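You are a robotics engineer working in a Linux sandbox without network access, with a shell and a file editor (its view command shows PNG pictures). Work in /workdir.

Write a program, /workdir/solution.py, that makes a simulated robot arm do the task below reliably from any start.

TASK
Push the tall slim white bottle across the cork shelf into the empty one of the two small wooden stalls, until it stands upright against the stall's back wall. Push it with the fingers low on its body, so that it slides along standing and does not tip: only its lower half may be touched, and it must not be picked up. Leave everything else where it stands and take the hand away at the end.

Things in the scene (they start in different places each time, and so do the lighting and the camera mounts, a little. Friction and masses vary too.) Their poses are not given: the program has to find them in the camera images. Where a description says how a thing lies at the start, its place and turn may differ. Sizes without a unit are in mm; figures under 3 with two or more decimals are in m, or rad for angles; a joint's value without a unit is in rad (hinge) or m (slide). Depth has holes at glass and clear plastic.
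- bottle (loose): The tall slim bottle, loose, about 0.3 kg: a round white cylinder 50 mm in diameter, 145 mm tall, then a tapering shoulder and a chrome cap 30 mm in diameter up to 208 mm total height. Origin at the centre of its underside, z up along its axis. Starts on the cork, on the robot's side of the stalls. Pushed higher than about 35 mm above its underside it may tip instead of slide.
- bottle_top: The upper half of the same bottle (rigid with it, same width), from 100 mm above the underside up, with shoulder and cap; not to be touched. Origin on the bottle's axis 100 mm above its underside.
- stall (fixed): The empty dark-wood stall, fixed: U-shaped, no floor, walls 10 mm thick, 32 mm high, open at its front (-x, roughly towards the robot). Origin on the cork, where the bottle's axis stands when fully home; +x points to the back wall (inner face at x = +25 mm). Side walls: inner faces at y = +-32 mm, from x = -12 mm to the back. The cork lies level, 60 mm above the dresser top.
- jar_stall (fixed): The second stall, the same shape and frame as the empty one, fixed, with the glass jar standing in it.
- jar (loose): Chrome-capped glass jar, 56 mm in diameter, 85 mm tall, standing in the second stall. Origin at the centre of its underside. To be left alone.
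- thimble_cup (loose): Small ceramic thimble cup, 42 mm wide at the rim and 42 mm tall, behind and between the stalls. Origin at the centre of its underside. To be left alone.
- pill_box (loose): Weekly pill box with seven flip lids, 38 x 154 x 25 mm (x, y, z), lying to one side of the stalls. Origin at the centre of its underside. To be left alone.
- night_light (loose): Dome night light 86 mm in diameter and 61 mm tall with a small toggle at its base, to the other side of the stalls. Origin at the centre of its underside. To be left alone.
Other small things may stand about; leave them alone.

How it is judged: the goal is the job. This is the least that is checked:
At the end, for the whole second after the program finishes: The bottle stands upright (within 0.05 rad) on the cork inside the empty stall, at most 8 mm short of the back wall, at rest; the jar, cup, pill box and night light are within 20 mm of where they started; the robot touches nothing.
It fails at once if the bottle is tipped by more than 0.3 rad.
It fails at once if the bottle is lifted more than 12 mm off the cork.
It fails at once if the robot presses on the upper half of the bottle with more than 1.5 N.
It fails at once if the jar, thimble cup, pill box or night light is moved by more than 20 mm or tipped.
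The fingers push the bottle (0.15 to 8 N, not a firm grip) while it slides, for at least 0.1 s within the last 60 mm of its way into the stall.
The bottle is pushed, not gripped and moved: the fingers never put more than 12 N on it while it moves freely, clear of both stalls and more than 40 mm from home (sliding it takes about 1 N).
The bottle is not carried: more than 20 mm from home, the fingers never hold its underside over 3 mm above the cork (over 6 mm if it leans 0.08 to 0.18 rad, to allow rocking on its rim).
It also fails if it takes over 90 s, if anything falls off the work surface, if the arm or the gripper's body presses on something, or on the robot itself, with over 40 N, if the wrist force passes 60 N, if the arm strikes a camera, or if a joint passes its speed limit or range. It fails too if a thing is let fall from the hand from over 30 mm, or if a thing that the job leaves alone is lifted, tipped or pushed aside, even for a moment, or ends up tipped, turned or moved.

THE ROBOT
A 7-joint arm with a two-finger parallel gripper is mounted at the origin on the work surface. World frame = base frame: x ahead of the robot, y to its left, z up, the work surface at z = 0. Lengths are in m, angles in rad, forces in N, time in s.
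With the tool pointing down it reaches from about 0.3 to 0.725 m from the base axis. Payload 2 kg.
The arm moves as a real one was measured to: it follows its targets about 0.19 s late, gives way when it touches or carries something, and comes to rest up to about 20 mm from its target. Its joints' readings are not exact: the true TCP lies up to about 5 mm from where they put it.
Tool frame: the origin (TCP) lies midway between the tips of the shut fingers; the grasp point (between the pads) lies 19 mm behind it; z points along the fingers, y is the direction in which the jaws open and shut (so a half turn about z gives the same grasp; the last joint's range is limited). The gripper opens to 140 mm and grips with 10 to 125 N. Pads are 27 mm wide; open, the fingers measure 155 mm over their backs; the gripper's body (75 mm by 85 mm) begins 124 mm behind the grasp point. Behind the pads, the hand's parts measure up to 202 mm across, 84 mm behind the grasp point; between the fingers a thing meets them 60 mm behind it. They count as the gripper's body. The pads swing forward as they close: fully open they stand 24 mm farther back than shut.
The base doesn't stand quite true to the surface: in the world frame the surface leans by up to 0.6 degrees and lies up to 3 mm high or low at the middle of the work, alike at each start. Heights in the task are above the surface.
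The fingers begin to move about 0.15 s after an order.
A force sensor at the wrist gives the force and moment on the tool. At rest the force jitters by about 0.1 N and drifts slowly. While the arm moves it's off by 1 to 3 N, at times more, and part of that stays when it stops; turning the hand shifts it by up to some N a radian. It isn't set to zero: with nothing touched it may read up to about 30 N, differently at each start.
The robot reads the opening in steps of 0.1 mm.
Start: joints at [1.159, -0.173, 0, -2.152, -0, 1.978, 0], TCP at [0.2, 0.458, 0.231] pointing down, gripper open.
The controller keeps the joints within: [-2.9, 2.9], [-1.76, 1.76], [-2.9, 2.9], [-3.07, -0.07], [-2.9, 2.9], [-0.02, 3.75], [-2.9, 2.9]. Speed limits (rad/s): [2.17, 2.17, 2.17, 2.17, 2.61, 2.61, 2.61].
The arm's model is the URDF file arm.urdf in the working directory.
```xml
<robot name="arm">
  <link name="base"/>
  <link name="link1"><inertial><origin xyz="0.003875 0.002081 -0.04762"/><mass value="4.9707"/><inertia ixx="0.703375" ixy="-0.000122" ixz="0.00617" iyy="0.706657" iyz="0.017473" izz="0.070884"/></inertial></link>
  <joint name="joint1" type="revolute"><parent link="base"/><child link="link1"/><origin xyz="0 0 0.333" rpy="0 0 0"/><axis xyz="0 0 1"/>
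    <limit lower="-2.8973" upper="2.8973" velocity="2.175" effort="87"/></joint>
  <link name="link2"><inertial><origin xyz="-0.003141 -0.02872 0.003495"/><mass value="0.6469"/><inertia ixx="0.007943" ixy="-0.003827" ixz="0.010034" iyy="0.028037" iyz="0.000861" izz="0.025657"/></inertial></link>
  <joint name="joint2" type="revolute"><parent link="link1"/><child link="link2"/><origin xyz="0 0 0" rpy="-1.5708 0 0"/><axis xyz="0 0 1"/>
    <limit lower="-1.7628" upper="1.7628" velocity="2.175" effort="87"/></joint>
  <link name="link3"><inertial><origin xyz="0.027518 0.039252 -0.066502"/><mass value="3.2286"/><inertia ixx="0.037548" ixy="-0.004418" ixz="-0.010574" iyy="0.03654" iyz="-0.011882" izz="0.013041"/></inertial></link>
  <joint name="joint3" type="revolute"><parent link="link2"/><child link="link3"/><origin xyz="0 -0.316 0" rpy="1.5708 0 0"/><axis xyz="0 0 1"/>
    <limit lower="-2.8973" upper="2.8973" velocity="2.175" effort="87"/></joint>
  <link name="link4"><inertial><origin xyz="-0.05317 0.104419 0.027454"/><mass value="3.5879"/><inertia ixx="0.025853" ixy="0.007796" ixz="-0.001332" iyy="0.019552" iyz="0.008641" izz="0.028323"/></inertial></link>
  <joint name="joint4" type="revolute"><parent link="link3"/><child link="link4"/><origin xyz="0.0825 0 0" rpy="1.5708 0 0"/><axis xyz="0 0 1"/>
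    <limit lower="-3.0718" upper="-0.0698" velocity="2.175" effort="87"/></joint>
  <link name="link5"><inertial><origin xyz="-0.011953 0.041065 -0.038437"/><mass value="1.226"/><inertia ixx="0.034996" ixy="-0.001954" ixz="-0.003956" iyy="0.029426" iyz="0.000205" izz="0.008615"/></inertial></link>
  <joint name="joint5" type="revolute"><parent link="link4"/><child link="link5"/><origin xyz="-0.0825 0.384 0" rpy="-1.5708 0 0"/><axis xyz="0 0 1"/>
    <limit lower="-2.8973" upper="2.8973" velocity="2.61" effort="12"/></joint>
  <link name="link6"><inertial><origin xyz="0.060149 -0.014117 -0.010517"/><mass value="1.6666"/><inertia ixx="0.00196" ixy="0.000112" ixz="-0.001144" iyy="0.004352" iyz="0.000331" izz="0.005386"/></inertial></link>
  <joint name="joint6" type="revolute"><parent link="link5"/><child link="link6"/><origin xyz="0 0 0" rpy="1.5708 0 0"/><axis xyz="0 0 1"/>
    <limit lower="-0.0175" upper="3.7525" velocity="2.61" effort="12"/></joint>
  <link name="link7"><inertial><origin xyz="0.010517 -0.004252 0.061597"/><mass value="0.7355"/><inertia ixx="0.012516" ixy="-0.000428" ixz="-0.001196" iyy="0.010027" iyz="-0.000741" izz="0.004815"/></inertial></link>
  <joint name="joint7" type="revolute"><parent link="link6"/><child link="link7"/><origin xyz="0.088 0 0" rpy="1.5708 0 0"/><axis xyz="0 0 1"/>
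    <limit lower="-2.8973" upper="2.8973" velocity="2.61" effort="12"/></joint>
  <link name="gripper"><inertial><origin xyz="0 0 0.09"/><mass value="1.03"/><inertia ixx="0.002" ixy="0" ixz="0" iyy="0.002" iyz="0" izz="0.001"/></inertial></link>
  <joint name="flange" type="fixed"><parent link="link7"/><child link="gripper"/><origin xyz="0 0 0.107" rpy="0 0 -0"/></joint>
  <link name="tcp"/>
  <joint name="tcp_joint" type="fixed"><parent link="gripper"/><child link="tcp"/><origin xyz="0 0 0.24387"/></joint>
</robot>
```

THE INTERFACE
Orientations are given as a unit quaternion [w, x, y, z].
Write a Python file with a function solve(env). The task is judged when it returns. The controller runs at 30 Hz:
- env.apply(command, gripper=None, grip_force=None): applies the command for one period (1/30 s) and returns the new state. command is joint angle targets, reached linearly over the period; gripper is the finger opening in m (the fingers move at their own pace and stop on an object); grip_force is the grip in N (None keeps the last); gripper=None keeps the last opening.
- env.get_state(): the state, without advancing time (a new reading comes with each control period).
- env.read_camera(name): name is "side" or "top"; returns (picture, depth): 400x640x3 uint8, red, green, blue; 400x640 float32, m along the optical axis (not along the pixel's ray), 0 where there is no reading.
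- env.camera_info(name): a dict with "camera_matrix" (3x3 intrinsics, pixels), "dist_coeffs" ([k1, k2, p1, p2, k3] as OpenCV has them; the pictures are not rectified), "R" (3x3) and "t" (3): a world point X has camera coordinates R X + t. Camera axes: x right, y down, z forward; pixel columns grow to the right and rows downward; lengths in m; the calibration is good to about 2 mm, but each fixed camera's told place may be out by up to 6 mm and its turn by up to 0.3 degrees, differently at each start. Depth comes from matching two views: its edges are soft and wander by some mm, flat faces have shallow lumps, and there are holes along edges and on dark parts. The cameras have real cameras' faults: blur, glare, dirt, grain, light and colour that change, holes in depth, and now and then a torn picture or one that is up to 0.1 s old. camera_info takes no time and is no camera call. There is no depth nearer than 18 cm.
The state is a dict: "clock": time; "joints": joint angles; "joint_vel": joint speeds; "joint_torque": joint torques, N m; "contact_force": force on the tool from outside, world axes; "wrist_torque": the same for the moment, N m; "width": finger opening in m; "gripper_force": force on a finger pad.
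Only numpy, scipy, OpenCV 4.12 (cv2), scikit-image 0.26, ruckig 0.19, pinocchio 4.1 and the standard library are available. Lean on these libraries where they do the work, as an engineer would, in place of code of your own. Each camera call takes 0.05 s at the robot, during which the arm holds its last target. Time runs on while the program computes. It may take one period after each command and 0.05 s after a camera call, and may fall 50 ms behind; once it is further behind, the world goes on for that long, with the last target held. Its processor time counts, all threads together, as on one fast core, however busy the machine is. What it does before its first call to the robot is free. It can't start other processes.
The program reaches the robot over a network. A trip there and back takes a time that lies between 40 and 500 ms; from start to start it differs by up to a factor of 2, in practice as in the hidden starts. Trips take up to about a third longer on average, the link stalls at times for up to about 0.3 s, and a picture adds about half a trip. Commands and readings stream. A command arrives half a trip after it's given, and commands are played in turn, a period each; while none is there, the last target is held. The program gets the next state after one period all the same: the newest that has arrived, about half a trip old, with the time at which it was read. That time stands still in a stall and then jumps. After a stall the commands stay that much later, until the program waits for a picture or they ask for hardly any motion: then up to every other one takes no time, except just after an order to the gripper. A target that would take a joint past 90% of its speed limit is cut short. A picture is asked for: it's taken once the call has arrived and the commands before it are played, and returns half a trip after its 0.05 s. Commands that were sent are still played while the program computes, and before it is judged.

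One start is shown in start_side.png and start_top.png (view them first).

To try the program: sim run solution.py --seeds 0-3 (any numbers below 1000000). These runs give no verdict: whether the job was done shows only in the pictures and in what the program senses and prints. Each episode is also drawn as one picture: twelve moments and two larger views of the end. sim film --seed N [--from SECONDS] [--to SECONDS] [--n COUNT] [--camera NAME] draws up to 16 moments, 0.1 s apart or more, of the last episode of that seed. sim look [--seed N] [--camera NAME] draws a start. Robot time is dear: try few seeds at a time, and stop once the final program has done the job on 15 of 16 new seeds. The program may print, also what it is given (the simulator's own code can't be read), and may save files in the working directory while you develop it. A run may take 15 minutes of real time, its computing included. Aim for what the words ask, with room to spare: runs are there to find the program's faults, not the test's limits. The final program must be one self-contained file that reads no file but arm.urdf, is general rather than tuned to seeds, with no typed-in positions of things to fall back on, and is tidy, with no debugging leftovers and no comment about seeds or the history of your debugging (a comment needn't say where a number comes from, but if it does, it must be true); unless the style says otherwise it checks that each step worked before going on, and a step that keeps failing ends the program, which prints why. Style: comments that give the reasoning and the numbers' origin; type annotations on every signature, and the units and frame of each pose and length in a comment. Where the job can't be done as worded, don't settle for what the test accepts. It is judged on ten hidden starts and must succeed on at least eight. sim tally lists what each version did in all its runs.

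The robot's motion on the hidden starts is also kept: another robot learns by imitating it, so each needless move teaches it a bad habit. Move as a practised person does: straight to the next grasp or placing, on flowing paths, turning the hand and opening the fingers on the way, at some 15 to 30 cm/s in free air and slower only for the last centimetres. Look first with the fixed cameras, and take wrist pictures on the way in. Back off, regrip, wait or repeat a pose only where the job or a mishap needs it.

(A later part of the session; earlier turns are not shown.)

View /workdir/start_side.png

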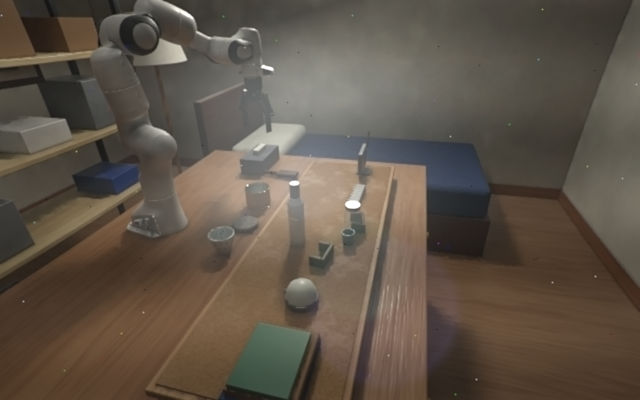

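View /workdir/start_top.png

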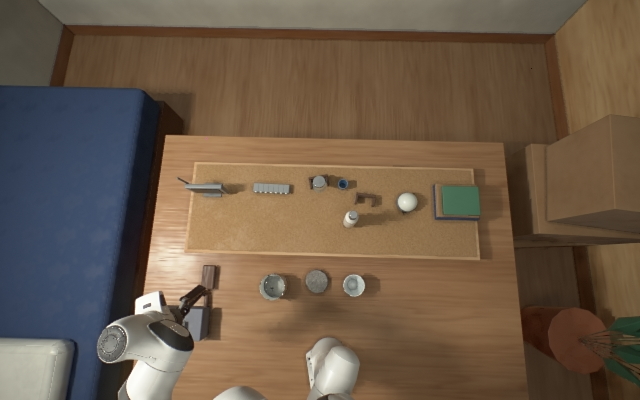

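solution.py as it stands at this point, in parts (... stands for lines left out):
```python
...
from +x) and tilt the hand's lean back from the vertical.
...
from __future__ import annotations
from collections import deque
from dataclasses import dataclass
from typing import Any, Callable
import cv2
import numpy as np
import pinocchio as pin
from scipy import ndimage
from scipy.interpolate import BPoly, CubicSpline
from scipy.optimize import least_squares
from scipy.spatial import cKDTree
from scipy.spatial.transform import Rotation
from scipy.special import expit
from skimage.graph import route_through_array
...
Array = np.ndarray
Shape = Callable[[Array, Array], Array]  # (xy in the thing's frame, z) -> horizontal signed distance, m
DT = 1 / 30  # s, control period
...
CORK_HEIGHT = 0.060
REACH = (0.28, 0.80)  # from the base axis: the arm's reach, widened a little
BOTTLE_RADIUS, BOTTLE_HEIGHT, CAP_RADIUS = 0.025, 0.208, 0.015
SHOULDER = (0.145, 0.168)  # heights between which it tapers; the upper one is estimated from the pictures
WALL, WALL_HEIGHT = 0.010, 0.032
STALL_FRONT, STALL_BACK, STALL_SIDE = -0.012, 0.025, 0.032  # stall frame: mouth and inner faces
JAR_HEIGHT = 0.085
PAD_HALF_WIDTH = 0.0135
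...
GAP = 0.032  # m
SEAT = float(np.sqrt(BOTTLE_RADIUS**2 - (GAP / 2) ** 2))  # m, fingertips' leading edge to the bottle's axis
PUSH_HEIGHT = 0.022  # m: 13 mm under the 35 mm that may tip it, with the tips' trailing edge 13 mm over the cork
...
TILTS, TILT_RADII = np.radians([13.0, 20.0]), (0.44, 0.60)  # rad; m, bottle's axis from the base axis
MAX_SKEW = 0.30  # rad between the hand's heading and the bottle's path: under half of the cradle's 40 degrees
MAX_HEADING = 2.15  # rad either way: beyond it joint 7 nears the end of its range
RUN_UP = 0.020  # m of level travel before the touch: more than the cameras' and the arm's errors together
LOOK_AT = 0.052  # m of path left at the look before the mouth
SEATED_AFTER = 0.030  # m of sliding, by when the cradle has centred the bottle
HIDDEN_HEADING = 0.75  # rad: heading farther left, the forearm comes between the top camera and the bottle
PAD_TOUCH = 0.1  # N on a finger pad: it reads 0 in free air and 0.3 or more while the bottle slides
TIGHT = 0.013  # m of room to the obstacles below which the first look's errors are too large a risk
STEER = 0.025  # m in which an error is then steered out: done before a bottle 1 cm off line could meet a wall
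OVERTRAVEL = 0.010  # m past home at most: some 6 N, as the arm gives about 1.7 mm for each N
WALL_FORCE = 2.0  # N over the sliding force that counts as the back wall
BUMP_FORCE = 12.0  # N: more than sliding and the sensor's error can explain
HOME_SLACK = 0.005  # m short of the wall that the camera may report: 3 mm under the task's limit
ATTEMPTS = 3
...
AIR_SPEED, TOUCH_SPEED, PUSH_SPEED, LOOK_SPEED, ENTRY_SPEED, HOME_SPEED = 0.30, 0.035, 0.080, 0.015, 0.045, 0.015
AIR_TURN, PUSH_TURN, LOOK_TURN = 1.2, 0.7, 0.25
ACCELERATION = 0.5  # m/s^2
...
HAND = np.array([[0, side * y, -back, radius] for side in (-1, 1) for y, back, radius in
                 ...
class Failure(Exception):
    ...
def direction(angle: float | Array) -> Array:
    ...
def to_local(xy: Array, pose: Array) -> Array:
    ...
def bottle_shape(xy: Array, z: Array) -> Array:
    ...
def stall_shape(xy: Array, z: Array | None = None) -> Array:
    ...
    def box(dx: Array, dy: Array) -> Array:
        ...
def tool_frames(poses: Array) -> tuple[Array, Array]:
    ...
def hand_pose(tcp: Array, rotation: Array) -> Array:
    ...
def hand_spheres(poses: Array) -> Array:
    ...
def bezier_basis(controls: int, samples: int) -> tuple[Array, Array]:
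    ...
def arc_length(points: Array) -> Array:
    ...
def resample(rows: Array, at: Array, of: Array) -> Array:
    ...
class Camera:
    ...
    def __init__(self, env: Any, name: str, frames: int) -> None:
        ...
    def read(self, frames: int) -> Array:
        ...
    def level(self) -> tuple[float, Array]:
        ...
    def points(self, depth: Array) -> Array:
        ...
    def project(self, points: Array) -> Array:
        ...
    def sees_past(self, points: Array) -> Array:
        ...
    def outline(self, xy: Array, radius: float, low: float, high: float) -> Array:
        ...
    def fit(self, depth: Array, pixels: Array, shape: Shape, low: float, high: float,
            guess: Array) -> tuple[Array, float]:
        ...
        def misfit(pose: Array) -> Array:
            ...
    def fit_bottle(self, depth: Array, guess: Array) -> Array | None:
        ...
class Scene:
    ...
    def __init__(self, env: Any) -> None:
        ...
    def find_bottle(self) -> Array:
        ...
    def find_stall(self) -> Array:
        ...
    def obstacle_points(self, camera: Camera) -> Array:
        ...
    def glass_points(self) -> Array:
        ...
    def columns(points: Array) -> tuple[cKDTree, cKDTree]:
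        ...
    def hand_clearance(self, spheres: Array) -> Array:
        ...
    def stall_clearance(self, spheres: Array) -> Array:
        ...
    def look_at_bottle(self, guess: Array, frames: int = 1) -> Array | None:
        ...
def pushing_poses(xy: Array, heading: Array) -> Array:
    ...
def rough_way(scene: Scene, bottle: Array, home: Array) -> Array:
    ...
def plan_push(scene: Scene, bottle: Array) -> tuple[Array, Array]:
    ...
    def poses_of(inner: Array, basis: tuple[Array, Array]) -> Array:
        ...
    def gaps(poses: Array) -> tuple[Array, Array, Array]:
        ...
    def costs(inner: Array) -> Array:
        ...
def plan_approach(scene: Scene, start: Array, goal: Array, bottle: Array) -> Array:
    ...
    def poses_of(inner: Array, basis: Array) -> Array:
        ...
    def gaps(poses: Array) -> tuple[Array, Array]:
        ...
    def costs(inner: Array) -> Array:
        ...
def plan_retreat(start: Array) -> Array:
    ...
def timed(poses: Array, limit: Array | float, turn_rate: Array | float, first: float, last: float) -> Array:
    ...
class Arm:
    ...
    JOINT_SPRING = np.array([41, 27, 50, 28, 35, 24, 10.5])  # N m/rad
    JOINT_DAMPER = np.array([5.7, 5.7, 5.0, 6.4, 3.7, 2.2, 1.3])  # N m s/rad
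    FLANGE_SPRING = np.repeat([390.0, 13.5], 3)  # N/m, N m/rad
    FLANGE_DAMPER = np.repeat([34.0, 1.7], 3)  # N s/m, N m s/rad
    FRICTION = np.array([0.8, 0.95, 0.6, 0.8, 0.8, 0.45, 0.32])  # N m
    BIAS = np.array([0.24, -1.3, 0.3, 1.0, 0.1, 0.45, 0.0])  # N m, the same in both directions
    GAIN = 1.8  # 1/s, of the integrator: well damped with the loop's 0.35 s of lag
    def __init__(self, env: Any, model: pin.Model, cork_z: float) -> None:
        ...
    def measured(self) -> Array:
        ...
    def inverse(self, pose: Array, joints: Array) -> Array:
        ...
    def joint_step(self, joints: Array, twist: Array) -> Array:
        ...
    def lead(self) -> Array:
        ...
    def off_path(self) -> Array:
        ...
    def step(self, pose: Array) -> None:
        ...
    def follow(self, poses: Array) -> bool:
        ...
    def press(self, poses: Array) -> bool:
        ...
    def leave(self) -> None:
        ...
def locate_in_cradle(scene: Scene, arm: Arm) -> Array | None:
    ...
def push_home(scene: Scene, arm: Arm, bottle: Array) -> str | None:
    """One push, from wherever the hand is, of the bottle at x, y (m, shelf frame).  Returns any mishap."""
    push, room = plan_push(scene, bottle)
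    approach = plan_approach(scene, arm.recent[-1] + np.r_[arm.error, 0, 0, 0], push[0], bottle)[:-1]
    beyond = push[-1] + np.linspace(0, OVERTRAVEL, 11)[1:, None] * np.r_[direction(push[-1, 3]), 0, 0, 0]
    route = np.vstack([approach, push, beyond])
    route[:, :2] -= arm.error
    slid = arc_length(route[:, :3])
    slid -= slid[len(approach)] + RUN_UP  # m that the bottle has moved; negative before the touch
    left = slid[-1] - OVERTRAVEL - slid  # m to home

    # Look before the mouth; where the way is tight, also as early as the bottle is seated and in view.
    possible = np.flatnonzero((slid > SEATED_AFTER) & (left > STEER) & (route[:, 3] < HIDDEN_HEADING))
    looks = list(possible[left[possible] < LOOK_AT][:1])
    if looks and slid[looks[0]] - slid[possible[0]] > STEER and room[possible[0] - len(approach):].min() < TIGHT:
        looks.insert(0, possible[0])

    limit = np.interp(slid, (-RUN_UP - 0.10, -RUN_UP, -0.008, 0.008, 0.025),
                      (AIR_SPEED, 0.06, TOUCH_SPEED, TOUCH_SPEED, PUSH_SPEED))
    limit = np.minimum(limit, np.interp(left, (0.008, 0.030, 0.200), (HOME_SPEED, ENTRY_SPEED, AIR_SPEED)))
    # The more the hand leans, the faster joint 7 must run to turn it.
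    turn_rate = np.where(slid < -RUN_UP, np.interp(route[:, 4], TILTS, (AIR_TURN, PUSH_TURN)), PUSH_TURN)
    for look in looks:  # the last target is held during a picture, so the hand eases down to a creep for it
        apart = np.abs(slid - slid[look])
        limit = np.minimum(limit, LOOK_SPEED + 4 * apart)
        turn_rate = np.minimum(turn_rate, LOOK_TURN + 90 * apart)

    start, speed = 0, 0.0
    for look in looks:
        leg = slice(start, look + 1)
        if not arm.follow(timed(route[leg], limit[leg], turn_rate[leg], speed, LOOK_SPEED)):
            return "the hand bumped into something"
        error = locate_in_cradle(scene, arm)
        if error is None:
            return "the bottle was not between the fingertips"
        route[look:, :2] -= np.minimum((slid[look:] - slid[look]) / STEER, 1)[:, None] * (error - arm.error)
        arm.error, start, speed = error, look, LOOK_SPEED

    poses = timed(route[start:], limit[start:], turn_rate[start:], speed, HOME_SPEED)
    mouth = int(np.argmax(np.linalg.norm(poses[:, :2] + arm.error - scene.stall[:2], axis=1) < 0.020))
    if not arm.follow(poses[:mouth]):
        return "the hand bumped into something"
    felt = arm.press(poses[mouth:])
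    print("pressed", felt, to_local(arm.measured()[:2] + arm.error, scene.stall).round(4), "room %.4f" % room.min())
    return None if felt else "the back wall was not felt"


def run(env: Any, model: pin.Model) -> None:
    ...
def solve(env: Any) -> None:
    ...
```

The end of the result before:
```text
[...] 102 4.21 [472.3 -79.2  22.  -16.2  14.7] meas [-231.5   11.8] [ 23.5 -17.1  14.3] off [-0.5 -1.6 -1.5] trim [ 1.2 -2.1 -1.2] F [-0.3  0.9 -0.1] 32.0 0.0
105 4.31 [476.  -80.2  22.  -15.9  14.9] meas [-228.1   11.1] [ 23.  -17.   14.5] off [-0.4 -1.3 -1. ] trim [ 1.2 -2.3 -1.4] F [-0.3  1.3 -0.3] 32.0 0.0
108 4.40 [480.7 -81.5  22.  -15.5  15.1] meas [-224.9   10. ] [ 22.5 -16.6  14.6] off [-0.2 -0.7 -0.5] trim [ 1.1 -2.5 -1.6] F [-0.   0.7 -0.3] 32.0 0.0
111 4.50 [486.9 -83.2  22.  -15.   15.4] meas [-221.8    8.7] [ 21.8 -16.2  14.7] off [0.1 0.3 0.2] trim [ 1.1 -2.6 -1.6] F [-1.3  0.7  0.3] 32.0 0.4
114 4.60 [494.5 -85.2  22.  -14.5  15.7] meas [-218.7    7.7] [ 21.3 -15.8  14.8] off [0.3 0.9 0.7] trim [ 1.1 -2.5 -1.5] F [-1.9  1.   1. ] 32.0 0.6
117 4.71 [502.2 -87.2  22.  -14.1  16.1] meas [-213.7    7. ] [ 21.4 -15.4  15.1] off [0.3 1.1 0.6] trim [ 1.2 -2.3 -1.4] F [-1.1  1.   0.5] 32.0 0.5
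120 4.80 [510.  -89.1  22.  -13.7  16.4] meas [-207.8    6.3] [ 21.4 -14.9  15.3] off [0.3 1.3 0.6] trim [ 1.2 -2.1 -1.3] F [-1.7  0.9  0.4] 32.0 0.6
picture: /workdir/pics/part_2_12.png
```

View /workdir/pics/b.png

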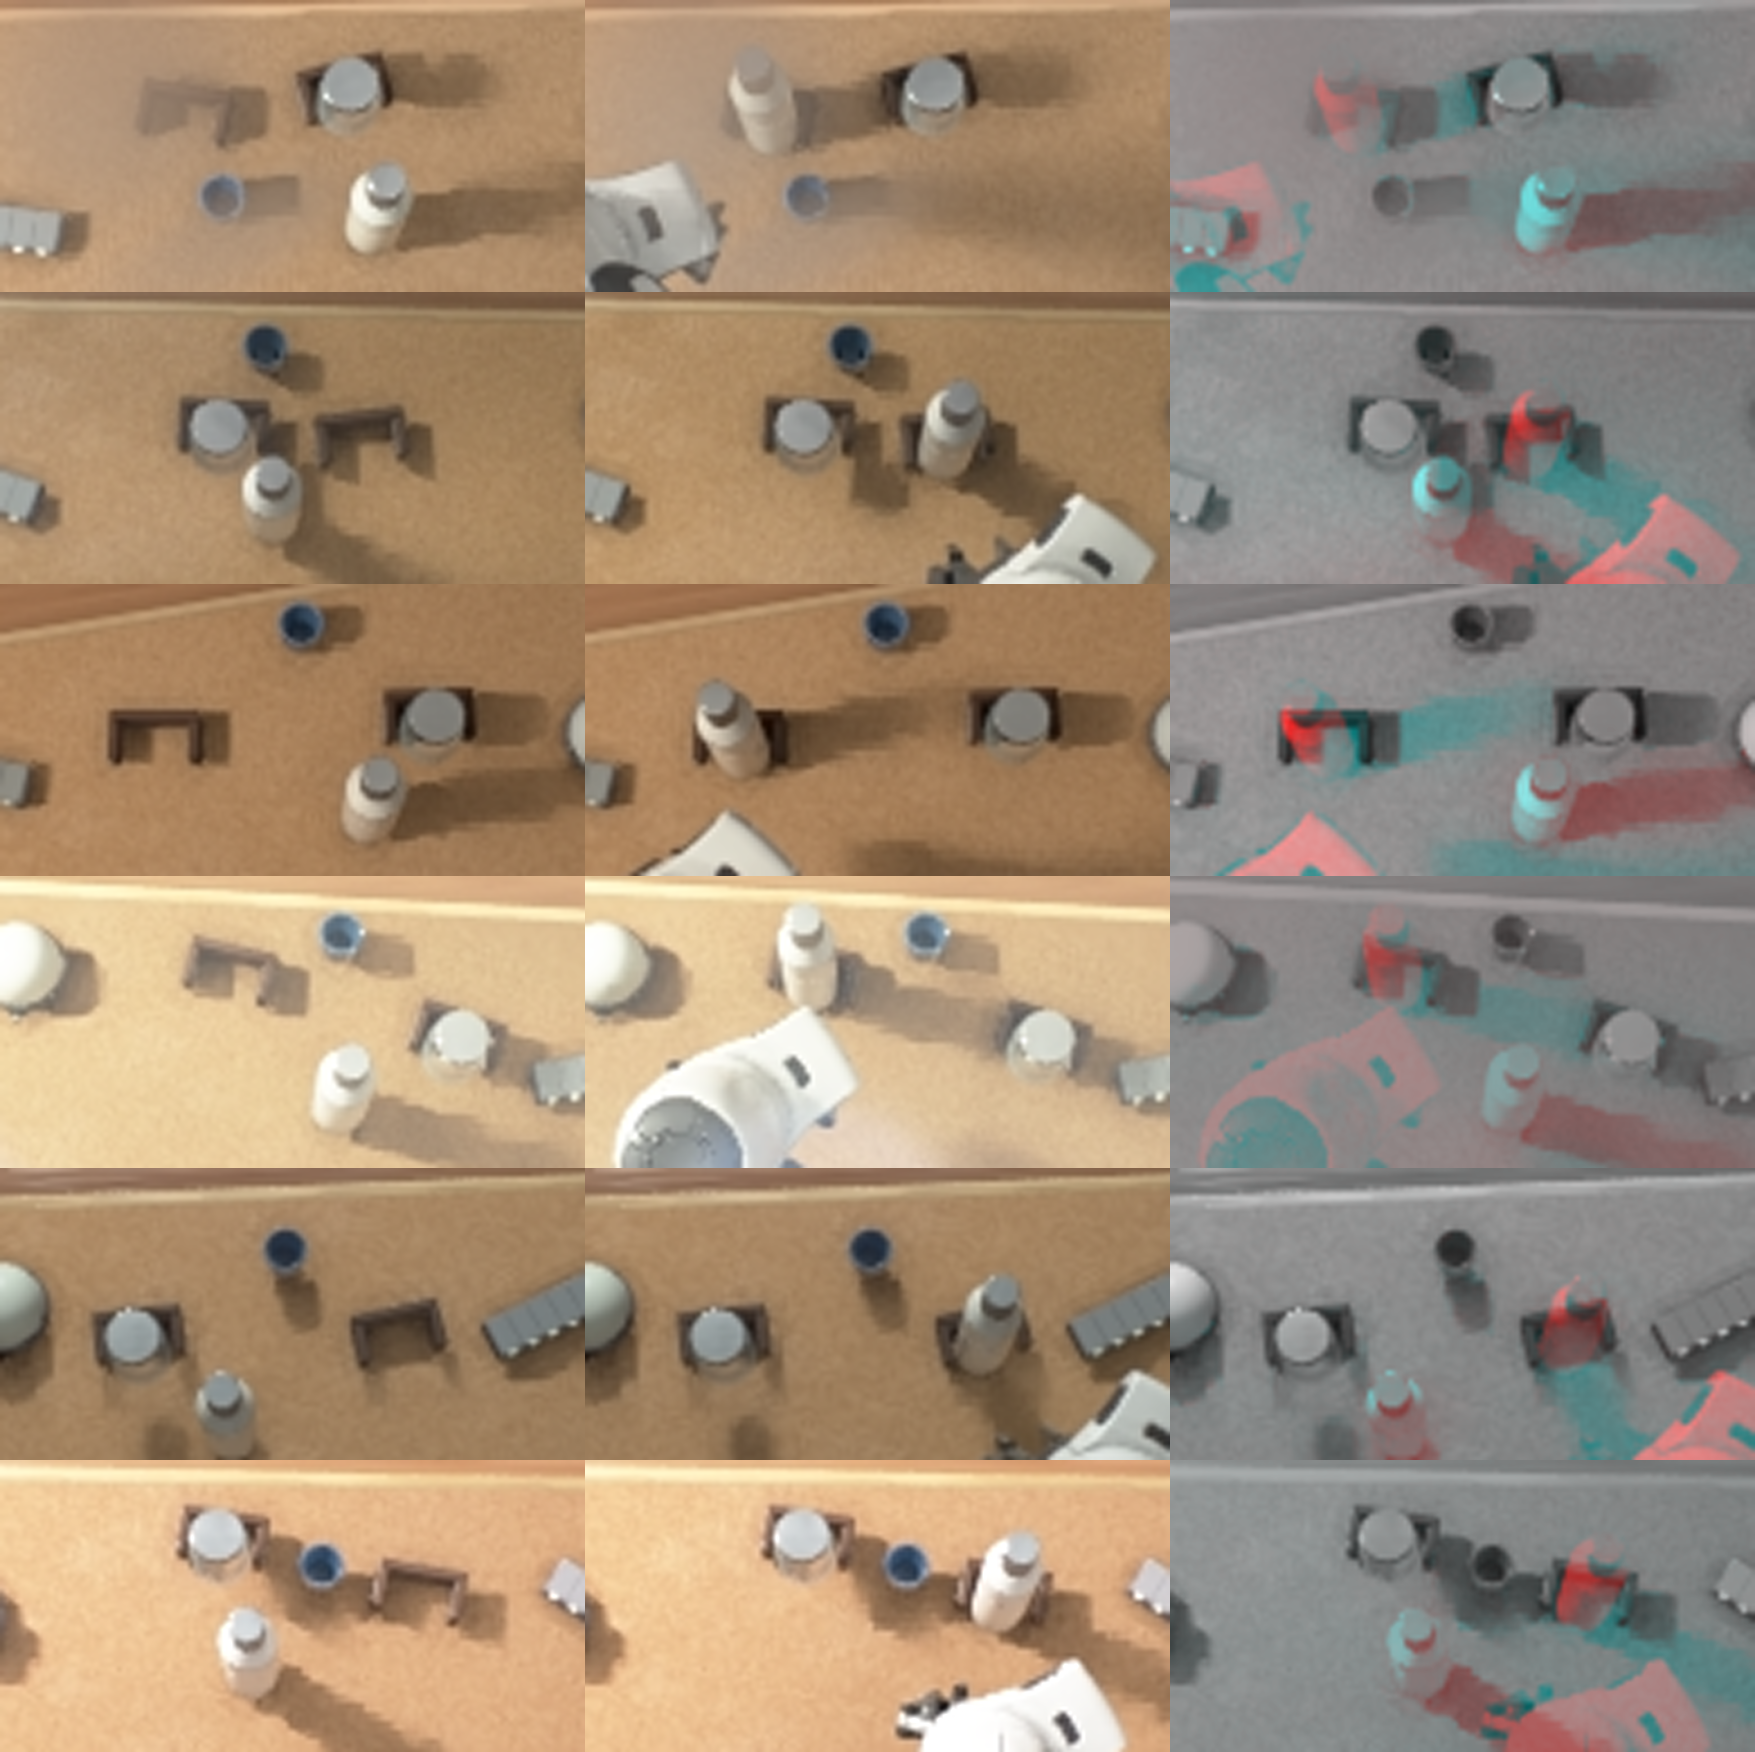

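```bash
cd /workdir; python3 - <<'E'
import re
s=open("solution.py").read()
def R(a,b):
    global s
    assert a in s,a
    s=s.replace(a,b)
s="\n".join(l for l in s.split("\n") if not re.match(r'\s*(self\.(misfit|hid|shift|smis) =|scene\.(skew|aroom) =|print\("(look|pressed)")',l))
R("np.r_[direction(push[-1, 3]), 0, 0, 0]","np.r_[direction(scene.stall[2]), 0, 0, 0]")
R("-0.008, 0.008, 0.025)","-0.006, 0.012, 0.028)")
R("0.3 or more while","0.15 or more while")
R("""    felt = arm.press(poses[mouth:])
    return None if felt else""","""    return None if arm.press(poses[mouth:]) else""")
open("solution.py","w").write(s)
E
cat solution.py; awk 'length>120{print FILENAME": "FNR}' solution.py
```

```text
"""Push the tall bottle across the cork shelf into the empty stall.

The jaws are set narrower than the bottle, so that the two fingertips form a cradle which centres the
bottle and can steer it without gripping.  The hand leans back, clear of the bottle's upper half.

1. Fit the bottle and the empty stall to the depth pictures; all else that stands up is an obstacle.
2. Plan a smooth path for the bottle, and a swing of the hand that flows into it.
3. Just before the stall's mouth, look where the bottle really is.  Bottle and stall are then measured
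   by one camera, so the errors of its mount and of the arm's readings drop out.
4. Push until the back wall is felt, check by camera, and take the hand away.

Units: m, rad, s, N.  Frames:
  world  the robot's base frame.
  shelf  the world's x and y, with z measured up from the cork.
  stall  origin where the bottle's axis is home, +x towards the back wall.
A "hand pose" is [x, y, z, heading, tilt] in the shelf frame: (x, y) is the axis of a bottle seated in
the cradle, z the height of the fingertips' leading edge, heading the direction of pushing (about z,
from +x) and tilt the hand's lean back from the vertical.
"""
from __future__ import annotations

from collections import deque
from dataclasses import dataclass
from typing import Any, Callable

import cv2
import numpy as np
import pinocchio as pin
from scipy import ndimage
from scipy.interpolate import BPoly, CubicSpline
from scipy.optimize import least_squares
from scipy.spatial import cKDTree
from scipy.spatial.transform import Rotation
from scipy.special import expit
from skimage.graph import route_through_array

cv2.setNumThreads(1)  # all threads' processor time counts

Array = np.ndarray
Shape = Callable[[Array, Array], Array]  # (xy in the thing's frame, z) -> horizontal signed distance, m

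DT = 1 / 30  # s, control period

# Sizes from the task description, m.
CORK_HEIGHT = 0.060
REACH = (0.28, 0.80)  # from the base axis: the arm's reach, widened a little
BOTTLE_RADIUS, BOTTLE_HEIGHT, CAP_RADIUS = 0.025, 0.208, 0.015
SHOULDER = (0.145, 0.168)  # heights between which it tapers; the upper one is estimated from the pictures
WALL, WALL_HEIGHT = 0.010, 0.032
STALL_FRONT, STALL_BACK, STALL_SIDE = -0.012, 0.025, 0.032  # stall frame: mouth and inner faces
JAR_HEIGHT = 0.085
PAD_HALF_WIDTH = 0.0135

# The cradle.  With this gap the fingertips touch 40 degrees either side of the line of pushing: wide
# enough to steer and to catch a bottle 1 cm off line, yet too blunt a wedge to jam on it.
GAP = 0.032  # m
SEAT = float(np.sqrt(BOTTLE_RADIUS**2 - (GAP / 2) ** 2))  # m, fingertips' leading edge to the bottle's axis
PUSH_HEIGHT = 0.022  # m: 13 mm under the 35 mm that may tip it, with the tips' trailing edge 13 mm over the cork
# Some 13 degrees of lean keep the hand's body off the bottle, and near the base the elbow allows no more.
# Farther out, 20 degrees open the top camera's view; much more would line joint 7 up with joint 5.
TILTS, TILT_RADII = np.radians([13.0, 20.0]), (0.44, 0.60)  # rad; m, bottle's axis from the base axis
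MAX_SKEW = 0.30  # rad between the hand's heading and the bottle's path: under half of the cradle's 40 degrees
MAX_HEADING = 2.15  # rad either way: beyond it joint 7 nears the end of its range
RUN_UP = 0.020  # m of level travel before the touch: more than the cameras' and the arm's errors together
LOOK_AT = 0.052  # m of path left at the look before the mouth
SEATED_AFTER = 0.030  # m of sliding, by when the cradle has centred the bottle
HIDDEN_HEADING = 0.75  # rad: heading farther left, the forearm comes between the top camera and the bottle
PAD_TOUCH = 0.1  # N on a finger pad: it reads 0 in free air and 0.15 or more while the bottle slides
TIGHT = 0.013  # m of room to the obstacles below which the first look's errors are too large a risk
STEER = 0.025  # m in which an error is then steered out: done before a bottle 1 cm off line could meet a wall
OVERTRAVEL = 0.010  # m past home at most: some 6 N, as the arm gives about 1.7 mm for each N
WALL_FORCE = 2.0  # N over the sliding force that counts as the back wall
BUMP_FORCE = 12.0  # N: more than sliding and the sensor's error can explain
HOME_SLACK = 0.005  # m short of the wall that the camera may report: 3 mm under the task's limit
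ATTEMPTS = 3

# Speeds, m/s and rad/s.  At PUSH_SPEED a dead stop would rock the bottle by under 0.01 rad.
AIR_SPEED, TOUCH_SPEED, PUSH_SPEED, LOOK_SPEED, ENTRY_SPEED, HOME_SPEED = 0.30, 0.035, 0.080, 0.015, 0.045, 0.015
AIR_TURN, PUSH_TURN, LOOK_TURN = 1.2, 0.7, 0.25
ACCELERATION = 0.5  # m/s^2

# Spheres that cover the hand at GAP: x, y, z in the tool frame and radius, m.
HAND = np.array([[0, side * y, -back, radius] for side in (-1, 1) for y, back, radius in
                 [(0.020, 0.008, 0.015), (0.020, 0.032, 0.015), (0.024, 0.058, 0.018),
                  (0.038, 0.085, 0.021), (0.044, 0.115, 0.022), (0.045, 0.150, 0.024)]]
                + [[0, 0, -0.175, 0.045], [0, 0, -0.235, 0.048]])


class Failure(Exception):
    """The job cannot go on; the message says why."""


# ------------------------------------------------------------------------------------------ geometry

def direction(angle: float | Array) -> Array:
    """Unit vectors (..., 2) at the given angles (rad) from +x."""
    return np.stack([np.cos(angle), np.sin(angle)], axis=-1)


def to_local(xy: Array, pose: Array) -> Array:
    """Shelf-frame points (..., 2; m) in the frame of pose = [x, y] or [x, y, yaw] (shelf frame; m, rad)."""
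    yaw = pose[2] if len(pose) > 2 else 0.0
    return (xy - pose[:2]) @ direction(np.array([yaw, yaw + np.pi / 2])).T


def bottle_shape(xy: Array, z: Array) -> Array:
    """Signed distance (m) to the bottle's outline at height z (m), in its own frame."""
    return np.hypot(xy[..., 0], xy[..., 1]) - np.interp(z, SHOULDER, (BOTTLE_RADIUS, CAP_RADIUS))


def stall_shape(xy: Array, z: Array | None = None) -> Array:
    """Signed distance (m) to the stall's walls, in the stall frame; it is the same at all heights."""
    x, y = xy[..., 0], np.abs(xy[..., 1])

    def box(dx: Array, dy: Array) -> Array:
        return np.hypot(np.maximum(dx, 0), np.maximum(dy, 0)) + np.minimum(np.maximum(dx, dy), 0)

    behind, beside = x - STALL_BACK - WALL, y - STALL_SIDE - WALL
    return np.minimum(box(np.maximum(STALL_BACK - x, behind), beside),
                      box(np.maximum(STALL_FRONT - x, behind), np.maximum(STALL_SIDE - y, beside)))


def tool_frames(poses: Array) -> tuple[Array, Array]:
    """TCP positions (n, 3; m, shelf frame) and tool rotations (n, 3, 3) for hand poses (n, 5)."""
    heading, tilt = poses[:, 3], poses[:, 4]
    rotations = Rotation.from_euler("ZYX", np.c_[heading, -tilt, np.full(len(poses), np.pi)]).as_matrix()
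    edge = np.c_[poses[:, :2] - SEAT * direction(heading), poses[:, 2]]
    return edge - PAD_HALF_WIDTH * rotations[:, :, 0], rotations


def hand_pose(tcp: Array, rotation: Array) -> Array:
    """The hand pose of a TCP position (m, shelf frame) and tool rotation: the inverse of tool_frames."""
    heading, pitch, _ = Rotation.from_matrix(rotation).as_euler("ZYX")
    edge = tcp + PAD_HALF_WIDTH * rotation[:, 0]
    return np.r_[edge[:2] + SEAT * direction(heading), edge[2], heading, -pitch]


def hand_spheres(poses: Array) -> Array:
    """Centres (n, spheres, 3; m, shelf frame) of the HAND spheres at hand poses (n, 5)."""
    tcp, rotations = tool_frames(poses)
    return tcp[:, None] + HAND[:, :3] @ rotations.transpose(0, 2, 1)


def bezier_basis(controls: int, samples: int) -> tuple[Array, Array]:
    """Matrices (samples, controls) that turn a Bezier curve's control points into points and tangents."""
    curve, u = BPoly(np.eye(controls)[:, None], [0, 1]), np.linspace(0, 1, samples)
    return curve(u), curve(u, 1)


def arc_length(points: Array) -> Array:
    """Distance (m) along a polyline (n, d) at each of its points."""
    return np.r_[0, np.cumsum(np.linalg.norm(np.diff(points, axis=0), axis=1))]


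def resample(rows: Array, at: Array, of: Array) -> Array:
    """Rows (n, d), given at the rising parameter values `of`, interpolated at the values `at`."""
    return np.stack([np.interp(at, of, column) for column in rows.T], axis=-1)


# ---------------------------------------------------------------------------------------- perception

class Camera:
    """A fixed depth camera.  It is levelled on the cork, so that it measures in the shelf frame."""

    def __init__(self, env: Any, name: str, frames: int) -> None:
        self.env, self.name = env, name
        info = env.camera_info(name)
        self.matrix = np.asarray(info["camera_matrix"], float)
        self.distortion = np.asarray(info["dist_coeffs"], float)
        self.rotation = np.asarray(info["R"], float).T  # camera axes in the world, then in the shelf frame
        self.origin = -self.rotation @ np.asarray(info["t"], float)  # m, likewise
        self.depth = self.read(frames)  # m; of the undisturbed scene
        pixels = np.indices(self.depth.shape, np.float32)[::-1].reshape(2, -1).T
        ideal = cv2.undistortPoints(pixels[:, None].copy(), self.matrix, self.distortion)
        self.rays = np.dstack([ideal.reshape(*self.depth.shape, 2), np.ones(self.depth.shape)]) @ self.rotation.T
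        self.cork_z, self.cork = self.level()

    def read(self, frames: int) -> Array:
        """Depth (m, 0 in holes): the median of the frames' readings, which outvotes a torn frame."""
        stack = np.sort([self.env.read_camera(self.name)[1] for _ in range(frames)], axis=0)
        holes = np.minimum((stack == 0).sum(axis=0), frames - 1)
        middle = np.stack([(holes + frames - 1) // 2, (holes + frames) // 2])
        return np.take_along_axis(stack, middle, axis=0).mean(axis=0)

    def level(self) -> tuple[float, Array]:
        """Move into the shelf frame.  Returns the cork's height (m, world) and points (n, 2; m) on it."""
        points = self.points(self.depth)[::2, ::2].reshape(-1, 3)
        radius = np.hypot(points[:, 0], points[:, 1])
        points = points[(np.abs(points[:, 2] - CORK_HEIGHT) < 0.02) & (radius > REACH[0]) & (radius < REACH[1])]
        if len(points) < 500:
            raise Failure(f"the {self.name} camera does not see the cork")
        centre = np.median(points, axis=0)
        design, near = np.c_[points[:, :2] - centre[:2], np.ones(len(points))], np.ones(len(points), bool)
        for tolerance in (0.010, 0.006, 0.005, 0.005):  # m, down to twice the depth noise
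            plane = np.linalg.lstsq(design[near], points[near, 2], rcond=None)[0]
            near = np.abs(design @ plane - points[:, 2]) < tolerance
        turn = Rotation.from_rotvec([-plane[1], plane[0], 0]).as_matrix()
        self.origin = turn @ (self.origin - [*centre[:2], plane[2]]) + [*centre[:2], 0]
        self.rotation, self.rays = turn @ self.rotation, self.rays @ turn.T
        return float(plane[2]), points[near, :2]

    def points(self, depth: Array) -> Array:
        """The point (m, shelf frame) seen in each pixel; NaN in holes."""
        return self.origin + self.rays * np.where(depth > 0, depth, np.nan)[..., None]

    def project(self, points: Array) -> Array:
        """Pixel coordinates (n, 2) of points (n, 3; m, shelf frame), to first order in the distortion."""
        local = (points - self.origin) @ self.rotation
        ideal = local[:, :2] / local[:, 2:]
        ideal *= 1 + self.distortion[0] * (ideal**2).sum(axis=1, keepdims=True)
        return ideal @ self.matrix[:2, :2].T + self.matrix[:2, 2]

    def sees_past(self, points: Array) -> Array:
        """Which points (n, 3; m, shelf frame) lay in plainly empty space at the start."""
        columns, rows = self.project(points).T
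        surface = ndimage.map_coordinates(self.depth, [rows, columns], order=0)
        return surface > (points - self.origin) @ self.rotation[:, 2] + 0.010

    def outline(self, xy: Array, radius: float, low: float, high: float) -> Array:
        """Mask of the pixels covered by an upright cylinder at xy (all in m, shelf frame)."""
        ring = xy + radius * direction(np.linspace(0, 2 * np.pi, 16))
        pixels = self.project(np.vstack([np.c_[ring, np.full(16, z)] for z in (low, high)]))
        mask = np.zeros(self.depth.shape, np.uint8)
        return cv2.fillConvexPoly(mask, cv2.convexHull(np.round(pixels).astype(np.int32)), 1) > 0

    def fit(self, depth: Array, pixels: Array, shape: Shape, low: float, high: float,
            guess: Array) -> tuple[Array, float]:
        """Fit the part of an upright thing between two heights (m) to the depth in the masked pixels.

        The height at which each ray meets the shape is rendered with soft edges, like the camera's own.
        Returns the pose (as guess: shelf frame; m, rad) and the mean misfit as a share of high - low.
        """
        pixels = pixels & (depth > 0)
        rays = self.rays[pixels]
        if len(rays) < 60:
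            return guess, 1.0
        seen = np.clip((self.origin[2] + rays[:, 2] * depth[pixels] - low) / (high - low), 0, 1)
        z = high - (high - low) * (np.arange(12) + 0.5) / 12
        xy = self.origin[:2] + rays[:, None, :2] * ((z - self.origin[2]) / rays[:, 2:])[..., None]

        def misfit(pose: Array) -> Array:
            inside = expit(-shape(to_local(xy, pose), z) / 0.0012)  # m: about a third of a pixel
            return np.maximum.accumulate(inside, axis=1).mean(axis=1) - seen

        best = least_squares(misfit, guess, x_scale=[0.003, 0.003, 0.1][:len(guess)], loss="soft_l1",
                             f_scale=0.2, ftol=1e-3, max_nfev=12)
        return best.x, float(np.abs(best.fun).mean())

    def fit_bottle(self, depth: Array, guess: Array) -> Array | None:
        """The axis (x, y; m, shelf frame) of an upright bottle within 3 cm of guess, or None."""
        low = JAR_HEIGHT + 0.010  # above all else on the shelf, and above the fingers' reach
        pixels = self.outline(guess, 0.055, low, BOTTLE_HEIGHT) & (depth > 0)
        points = self.origin + self.rays[pixels] * depth[pixels, None]
        neck = points[(points[:, 2] > SHOULDER[0]) & (points[:, 2] < BOTTLE_HEIGHT + 0.010)
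                      & (np.linalg.norm(points[:, :2] - guess, axis=1) < 0.040)]
        if len(neck) < 20:
            return None
        xy = np.median(neck[:, :2], axis=0)
        # Whatever is seen well above the cap is the arm: leave it out, with its soft edge.
        arm = (depth > 0) & (self.origin[2] + self.rays[..., 2] * depth > BOTTLE_HEIGHT + 0.025)
        arm = cv2.dilate(arm.astype(np.uint8), np.ones((3, 3))) > 0
        if arm[self.outline(xy, BOTTLE_RADIUS, SHOULDER[0], BOTTLE_HEIGHT)].mean() > 0.35:
            return None
        pixels = self.outline(xy, 0.036, low, BOTTLE_HEIGHT) & ~arm
        xy, misfit = self.fit(depth, pixels, bottle_shape, low, BOTTLE_HEIGHT, xy)
        return xy if misfit < 0.12 else None


class Scene:
    """What the cameras show at the start.  All places are in m in the shelf frame."""
< truncated lines 271-463 >
...one]  # the hand turns on the way
        return np.c_[xyz, start[3:] + (goal[3:] - start[3:]) * u**2 * (3 - 2 * u)]

    def gaps(poses: Array) -> tuple[Array, Array]:
        spheres = hand_spheres(poses)
        across = bottle_shape(spheres[..., :2] - bottle, spheres[..., 2])
        to_bottle = np.hypot(np.maximum(across, 0), np.maximum(spheres[..., 2] - BOTTLE_HEIGHT, 0)) - HAND[:, 3]
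        others = np.minimum(scene.hand_clearance(spheres), scene.stall_clearance(spheres))
        return to_bottle.min(axis=1), others.min(axis=1)

    def costs(inner: Array) -> Array:
        poses = poses_of(inner, coarse)
        left = np.linalg.norm(poses[:, :3] - goal[:3], axis=1)  # margins shrink as the hand slows and arrives
        to_bottle, to_others = gaps(poses)
        return np.r_[10 * np.diff(poses[:, :3], axis=0).ravel(),
                     40 * np.diff(poses[:, :3], 2, axis=0).ravel(),
                     60 * np.maximum(np.interp(left, (0, 0.08), (0.010, 0.045)) - to_bottle, 0),
                     60 * np.maximum(np.interp(left, (0, 0.08), (0.008, 0.030)) - to_others, 0),
                     60 * np.maximum(goal[2] + np.interp(left, (0.015, 0.12), (0, 0.040)) - poses[:, 2], 0)]

    # The guesses pass on the robot's side of the bottle and above the low things, each wider than the last.
    for wide in (0.08, 0.16, 0.24):  # m
        gate = goal[:3] + wide * (behind + [-1, 0, 1])
        guess = np.r_[(start[:3] + gate) / 2 - [wide - 0.08, 0, 0], gate]
        poses = poses_of(least_squares(costs, guess, x_scale=0.05, ftol=3e-3, max_nfev=20).x, fine)
        if min(gap.min() for gap in gaps(poses)) > 0:
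            return poses
    raise Failure("there is no free way for the hand to get behind the bottle")


def plan_retreat(start: Array) -> Array:
    """Hand poses that leave level, so as not to drag the bottle upwards, then rise back and away."""
    behind, up = -np.r_[direction(start[3]), 0, 0, 0], np.array([0, 0, 1, 0, 0])
    controls = [start + back * behind + rise * up for back, rise in ((0, 0), (0.04, 0), (0.05, 0.04), (0.09, 0.12))]
    poses = bezier_basis(4, 60)[0] @ controls
    poses[:, 4] += np.linspace(0, 1, 60) * (pushing_poses(poses[-1:, :2], poses[-1:, 3])[0, 4] - start[4])
    return poses


def timed(poses: Array, limit: Array | float, turn_rate: Array | float, first: float, last: float) -> Array:
    """Hand poses, one for each control period, along a path (n, 5).

    limit (m/s) and turn_rate (rad/s) bound the speed at each pose; first and last are the end speeds (m/s).
    """
    along = arc_length(poses[:, :3])
    turning = np.abs(np.gradient(poses[:, 3], along)) + 1e-6  # rad/m
    speed = np.minimum(limit, turn_rate / turning)
    speed[0], speed[-1] = min(speed[0], first), min(speed[-1], last)
    speed = np.sqrt((speed[None] ** 2 + 2 * ACCELERATION * np.abs(along[:, None] - along[None])).min(axis=1))
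    times = np.r_[0, np.cumsum(2 * np.diff(along) / (speed[1:] + speed[:-1]))]
    ticks = np.linspace(0, times[-1], max(round(times[-1] / DT), 1) + 1)[1:]
    return CubicSpline(times, poses)(ticks)


# ------------------------------------------------------------------------------------------- the arm

class Arm:
    """Makes the hand follow a stream of hand poses.

    The arm acts as a spring and damper in each joint plus one at the flange, with dry friction; left to
    itself it strays by 10 mm and more.  Each target therefore leads the wanted pose by the stretch that
    the motion will need, and an integrator removes what is left.  The numbers below were fitted to the
    joint readings and torques of free moves.
    """

    JOINT_SPRING = np.array([41, 27, 50, 28, 35, 24, 10.5])  # N m/rad
    JOINT_DAMPER = np.array([5.7, 5.7, 5.0, 6.4, 3.7, 2.2, 1.3])  # N m s/rad
    FLANGE_SPRING = np.repeat([390.0, 13.5], 3)  # N/m, N m/rad
    FLANGE_DAMPER = np.repeat([34.0, 1.7], 3)  # N s/m, N m s/rad
    FRICTION = np.array([0.8, 0.95, 0.6, 0.8, 0.8, 0.45, 0.32])  # N m
    BIAS = np.array([0.24, -1.3, 0.3, 1.0, 0.1, 0.45, 0.0])  # N m, the same in both directions
    GAIN = 1.8  # 1/s, of the integrator: well damped with the loop's 0.35 s of lag

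    def __init__(self, env: Any, model: pin.Model, cork_z: float) -> None:
        self.env, self.model, self.data = env, model, model.createData()
        self.tcp, self.flange = model.getFrameId("tcp"), model.getFrameId("gripper")
        self.lift = np.array([0, 0, cork_z])  # m, from the shelf frame to the world
        self.state = env.get_state()
        self.joints, self.speeds = np.array(self.state["joints"]), np.zeros(7)  # wanted; rad, rad/s
        self.accelerations = np.zeros(7)  # rad/s^2, smoothed
        self.trim = np.zeros(3)  # m, world: the integrator
        self.error = np.zeros(2)  # m, x and y: the cradle by the cameras less by the joint readings
        self.ticks = 0
        self.recent = deque([self.measured()], maxlen=20)  # wanted hand poses, back past the longest delay
        self.pad_forces = deque([0.0], maxlen=8)  # N, the latest readings
        self.force_zero = np.array(self.state["contact_force"])  # N, world; follows the sensor's drift

    def measured(self) -> Array:
        """The hand pose according to the joint readings."""
        pin.framesForwardKinematics(self.model, self.data, np.asarray(self.state["joints"]))
        frame = self.data.oMf[self.tcp]
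        return hand_pose(frame.translation - self.lift, frame.rotation)

    def inverse(self, pose: Array, joints: Array) -> Array:
        """Joint angles (rad) for a hand pose, near the given ones."""
        (position,), (rotation,) = tool_frames(pose[None])
        for _ in range(3):
            pin.framesForwardKinematics(self.model, self.data, joints)
            frame = self.data.oMf[self.tcp]
            error = np.r_[position + self.lift - frame.translation, pin.log3(rotation @ frame.rotation.T)]
            joints = joints + self.joint_step(joints, error)
        if np.any(joints < self.model.lowerPositionLimit + 0.02) or np.any(joints > self.model.upperPositionLimit - 0.02):
            raise Failure("the path leaves the arm's joint ranges")
        return joints

    def joint_step(self, joints: Array, twist: Array) -> Array:
        """The joint motion (rad) for a small motion of the TCP (m and rad, world axes)."""
        jacobian = pin.computeFrameJacobian(self.model, self.data, joints, self.tcp, pin.LOCAL_WORLD_ALIGNED).copy()
        jacobian[:, 2] = 0  # joint 3 rests, so the elbow stays up
        return jacobian.T @ np.linalg.solve(jacobian @ jacobian.T + 1e-6 * np.eye(6), twist)

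    def lead(self) -> Array:
        """How far (rad) the targets must be ahead of the joints to drive the wanted motion."""
        jacobian = pin.computeFrameJacobian(self.model, self.data, self.joints, self.flange, pin.LOCAL).copy()
        spring = np.diag(self.JOINT_SPRING) + jacobian.T * self.FLANGE_SPRING @ jacobian
        damper = np.diag(self.JOINT_DAMPER) + jacobian.T * self.FLANGE_DAMPER @ jacobian
        inertial = (pin.rnea(self.model, self.data, self.joints, self.speeds, self.accelerations).copy()
                    - pin.computeGeneralizedGravity(self.model, self.data, self.joints))
        static = self.FRICTION * np.tanh(self.speeds / 0.015) + self.BIAS
        return np.linalg.solve(spring, damper @ self.speeds + inertial + static * min(self.ticks * DT / 0.3, 1))

    def off_path(self) -> Array:
        """From the hand to the nearest point of its recent path (m): an error free of the link's delay."""
        path, here = np.array(self.recent)[:, :3], self.measured()[:3]
        starts, steps = path[:-1], np.diff(path, axis=0)
        share = np.clip(((here - starts) * steps).sum(axis=1) / ((steps**2).sum(axis=1) + 1e-12), 0, 1)
        errors = starts + share[:, None] * steps - here
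        return errors[np.linalg.norm(errors, axis=1).argmin()]

    def step(self, pose: Array) -> None:
        """Command one period's motion, to the given hand pose."""
        joints = self.inverse(pose, self.joints)
        speeds = (joints - self.joints) / DT
        self.accelerations += 0.4 * ((speeds - self.speeds) / DT - self.accelerations)
        self.joints, self.speeds = joints, speeds
        self.ticks += 1
        self.recent.append(pose)
        self.trim = np.clip(self.trim + self.GAIN * DT * self.off_path(), -0.012, 0.012)
        target = joints + self.lead() + self.joint_step(joints, np.r_[self.trim, 0, 0, 0])
        target = np.clip(target, self.model.lowerPositionLimit + 0.01, self.model.upperPositionLimit - 0.01)
        self.state = self.env.apply(target, gripper=GAP, grip_force=40.0)
        self.pad_forces.append(float(self.state["gripper_force"]))
        self.force_zero += DT / 1.5 * (self.state["contact_force"] - self.force_zero)

    def follow(self, poses: Array) -> bool:
        """Run through hand poses, one each period.  Stops and returns False if the hand bumps into something."""
        for pose in poses:
            self.step(pose)
            if np.linalg.norm(self.state["contact_force"] - self.force_zero) > BUMP_FORCE:
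                return False
        return True

    def press(self, poses: Array) -> bool:
        """Run through hand poses until the hand is held up and feels it.  Returns whether that happened."""
        ahead = direction(poses[-1, 3])
        forces, places = [], []  # N and m, along the push
        for pose in poses:
            self.step(pose)
            forces.append(-float(self.state["contact_force"][:2] @ ahead))
            places.append(float(self.measured()[:2] @ ahead))
            if len(forces) > 9:
                resistance = np.mean(forces[-2:]) - np.median(forces[:-4])
                held_up = places[-1] - places[-4] < 0.5 * HOME_SPEED * 3 * DT
                if resistance > WALL_FORCE and held_up:
                    return True
        return False

    def leave(self) -> None:
        """Take the hand back and up, and let it come to rest."""
        for pose in timed(plan_retreat(self.recent[-1]), 0.22, AIR_TURN, 0, 0):
            self.step(pose)
        for _ in range(4):
            self.step(self.recent[-1])


# ------------------------------------------------------------------------------------------- the job

def locate_in_cradle(scene: Scene, arm: Arm) -> Array | None:
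    """The bottle's place by the cameras less the cradle's by the joints (x, y; m), or None if it has strayed."""
    for camera in (scene.top, scene.side):  # the second in case of a torn or hidden view
        depth = camera.read(1)
        arm.state = arm.env.get_state()
        cradle = arm.measured()[:2]
        seen = camera.fit_bottle(depth, cradle)
        if seen is not None and np.linalg.norm(seen - cradle) < 0.020:  # m: cameras and arm at their worst
            return seen - cradle
    # Unseen but still felt: go on as before, for the stall's walls guide in a bottle that is a little off line.
    return arm.error if max(arm.pad_forces) > PAD_TOUCH else None


def push_home(scene: Scene, arm: Arm, bottle: Array) -> str | None:
    """One push, from wherever the hand is, of the bottle at x, y (m, shelf frame).  Returns any mishap."""
    push, room = plan_push(scene, bottle)
    approach = plan_approach(scene, arm.recent[-1] + np.r_[arm.error, 0, 0, 0], push[0], bottle)[:-1]
    beyond = push[-1] + np.linspace(0, OVERTRAVEL, 11)[1:, None] * np.r_[direction(scene.stall[2]), 0, 0, 0]
    route = np.vstack([approach, push, beyond])
    route[:, :2] -= arm.error
    slid = arc_length(route[:, :3])
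    slid -= slid[len(approach)] + RUN_UP  # m that the bottle has moved; negative before the touch
    left = slid[-1] - OVERTRAVEL - slid  # m to home

    # Look before the mouth; where the way is tight, also as early as the bottle is seated and in view.
    possible = np.flatnonzero((slid > SEATED_AFTER) & (left > STEER) & (route[:, 3] < HIDDEN_HEADING))
    looks = list(possible[left[possible] < LOOK_AT][:1])
    if looks and slid[looks[0]] - slid[possible[0]] > STEER and room[possible[0] - len(approach):].min() < TIGHT:
        looks.insert(0, possible[0])

    limit = np.interp(slid, (-RUN_UP - 0.10, -RUN_UP, -0.006, 0.012, 0.028),
                      (AIR_SPEED, 0.06, TOUCH_SPEED, TOUCH_SPEED, PUSH_SPEED))
    limit = np.minimum(limit, np.interp(left, (0.008, 0.030, 0.200), (HOME_SPEED, ENTRY_SPEED, AIR_SPEED)))
    # The more the hand leans, the faster joint 7 must run to turn it.
    turn_rate = np.where(slid < -RUN_UP, np.interp(route[:, 4], TILTS, (AIR_TURN, PUSH_TURN)), PUSH_TURN)
    for look in looks:  # the last target is held during a picture, so the hand eases down to a creep for it
        apart = np.abs(slid - slid[look])
        limit = np.minimum(limit, LOOK_SPEED + 4 * apart)
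        turn_rate = np.minimum(turn_rate, LOOK_TURN + 90 * apart)

    start, speed = 0, 0.0
    for look in looks:
        leg = slice(start, look + 1)
        if not arm.follow(timed(route[leg], limit[leg], turn_rate[leg], speed, LOOK_SPEED)):
            return "the hand bumped into something"
        error = locate_in_cradle(scene, arm)
        if error is None:
            return "the bottle was not between the fingertips"
        route[look:, :2] -= np.minimum((slid[look:] - slid[look]) / STEER, 1)[:, None] * (error - arm.error)
        arm.error, start, speed = error, look, LOOK_SPEED

    poses = timed(route[start:], limit[start:], turn_rate[start:], speed, HOME_SPEED)
    mouth = int(np.argmax(np.linalg.norm(poses[:, :2] + arm.error - scene.stall[:2], axis=1) < 0.020))
    if not arm.follow(poses[:mouth]):
        return "the hand bumped into something"
    return None if arm.press(poses[mouth:]) else "the back wall was not felt"


def run(env: Any, model: pin.Model) -> None:
    """Push, take the hand away and check; push again from where the bottle stands if it is not home."""
    scene = Scene(env)
    arm = Arm(env, model, scene.cork_z)
    bottle = scene.bottle
    for _ in range(ATTEMPTS):
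        mishap = push_home(scene, arm, bottle)
        last_known = arm.measured()[:2] + arm.error
        arm.leave()
        bottle = scene.look_at_bottle(last_known, 3)
        if bottle is None:
            raise Failure(f"no upright bottle is in sight after the push ({mishap or 'no mishap was felt'})")
        x, y = to_local(bottle, scene.stall)
        place = f"{-1000 * x:.1f} mm short of the back wall and {1000 * y:.1f} mm off the stall's axis"
        if x > -HOME_SLACK and abs(y) < STALL_SIDE / 2:
            print(f"Done: by the top camera the bottle stands {place}.")
            return
        print(f"Not home ({mishap or 'no mishap was felt'}): the bottle stands {place}.")
    raise Failure(f"the bottle is not home after {ATTEMPTS} pushes")


def solve(env: Any) -> None:
    """Entry point."""
    try:
        run(env, pin.buildModelFromUrdf("arm.urdf"))
    except Failure as failure:
        print(f"Stopped: {failure}.")
solution.py: 564
```

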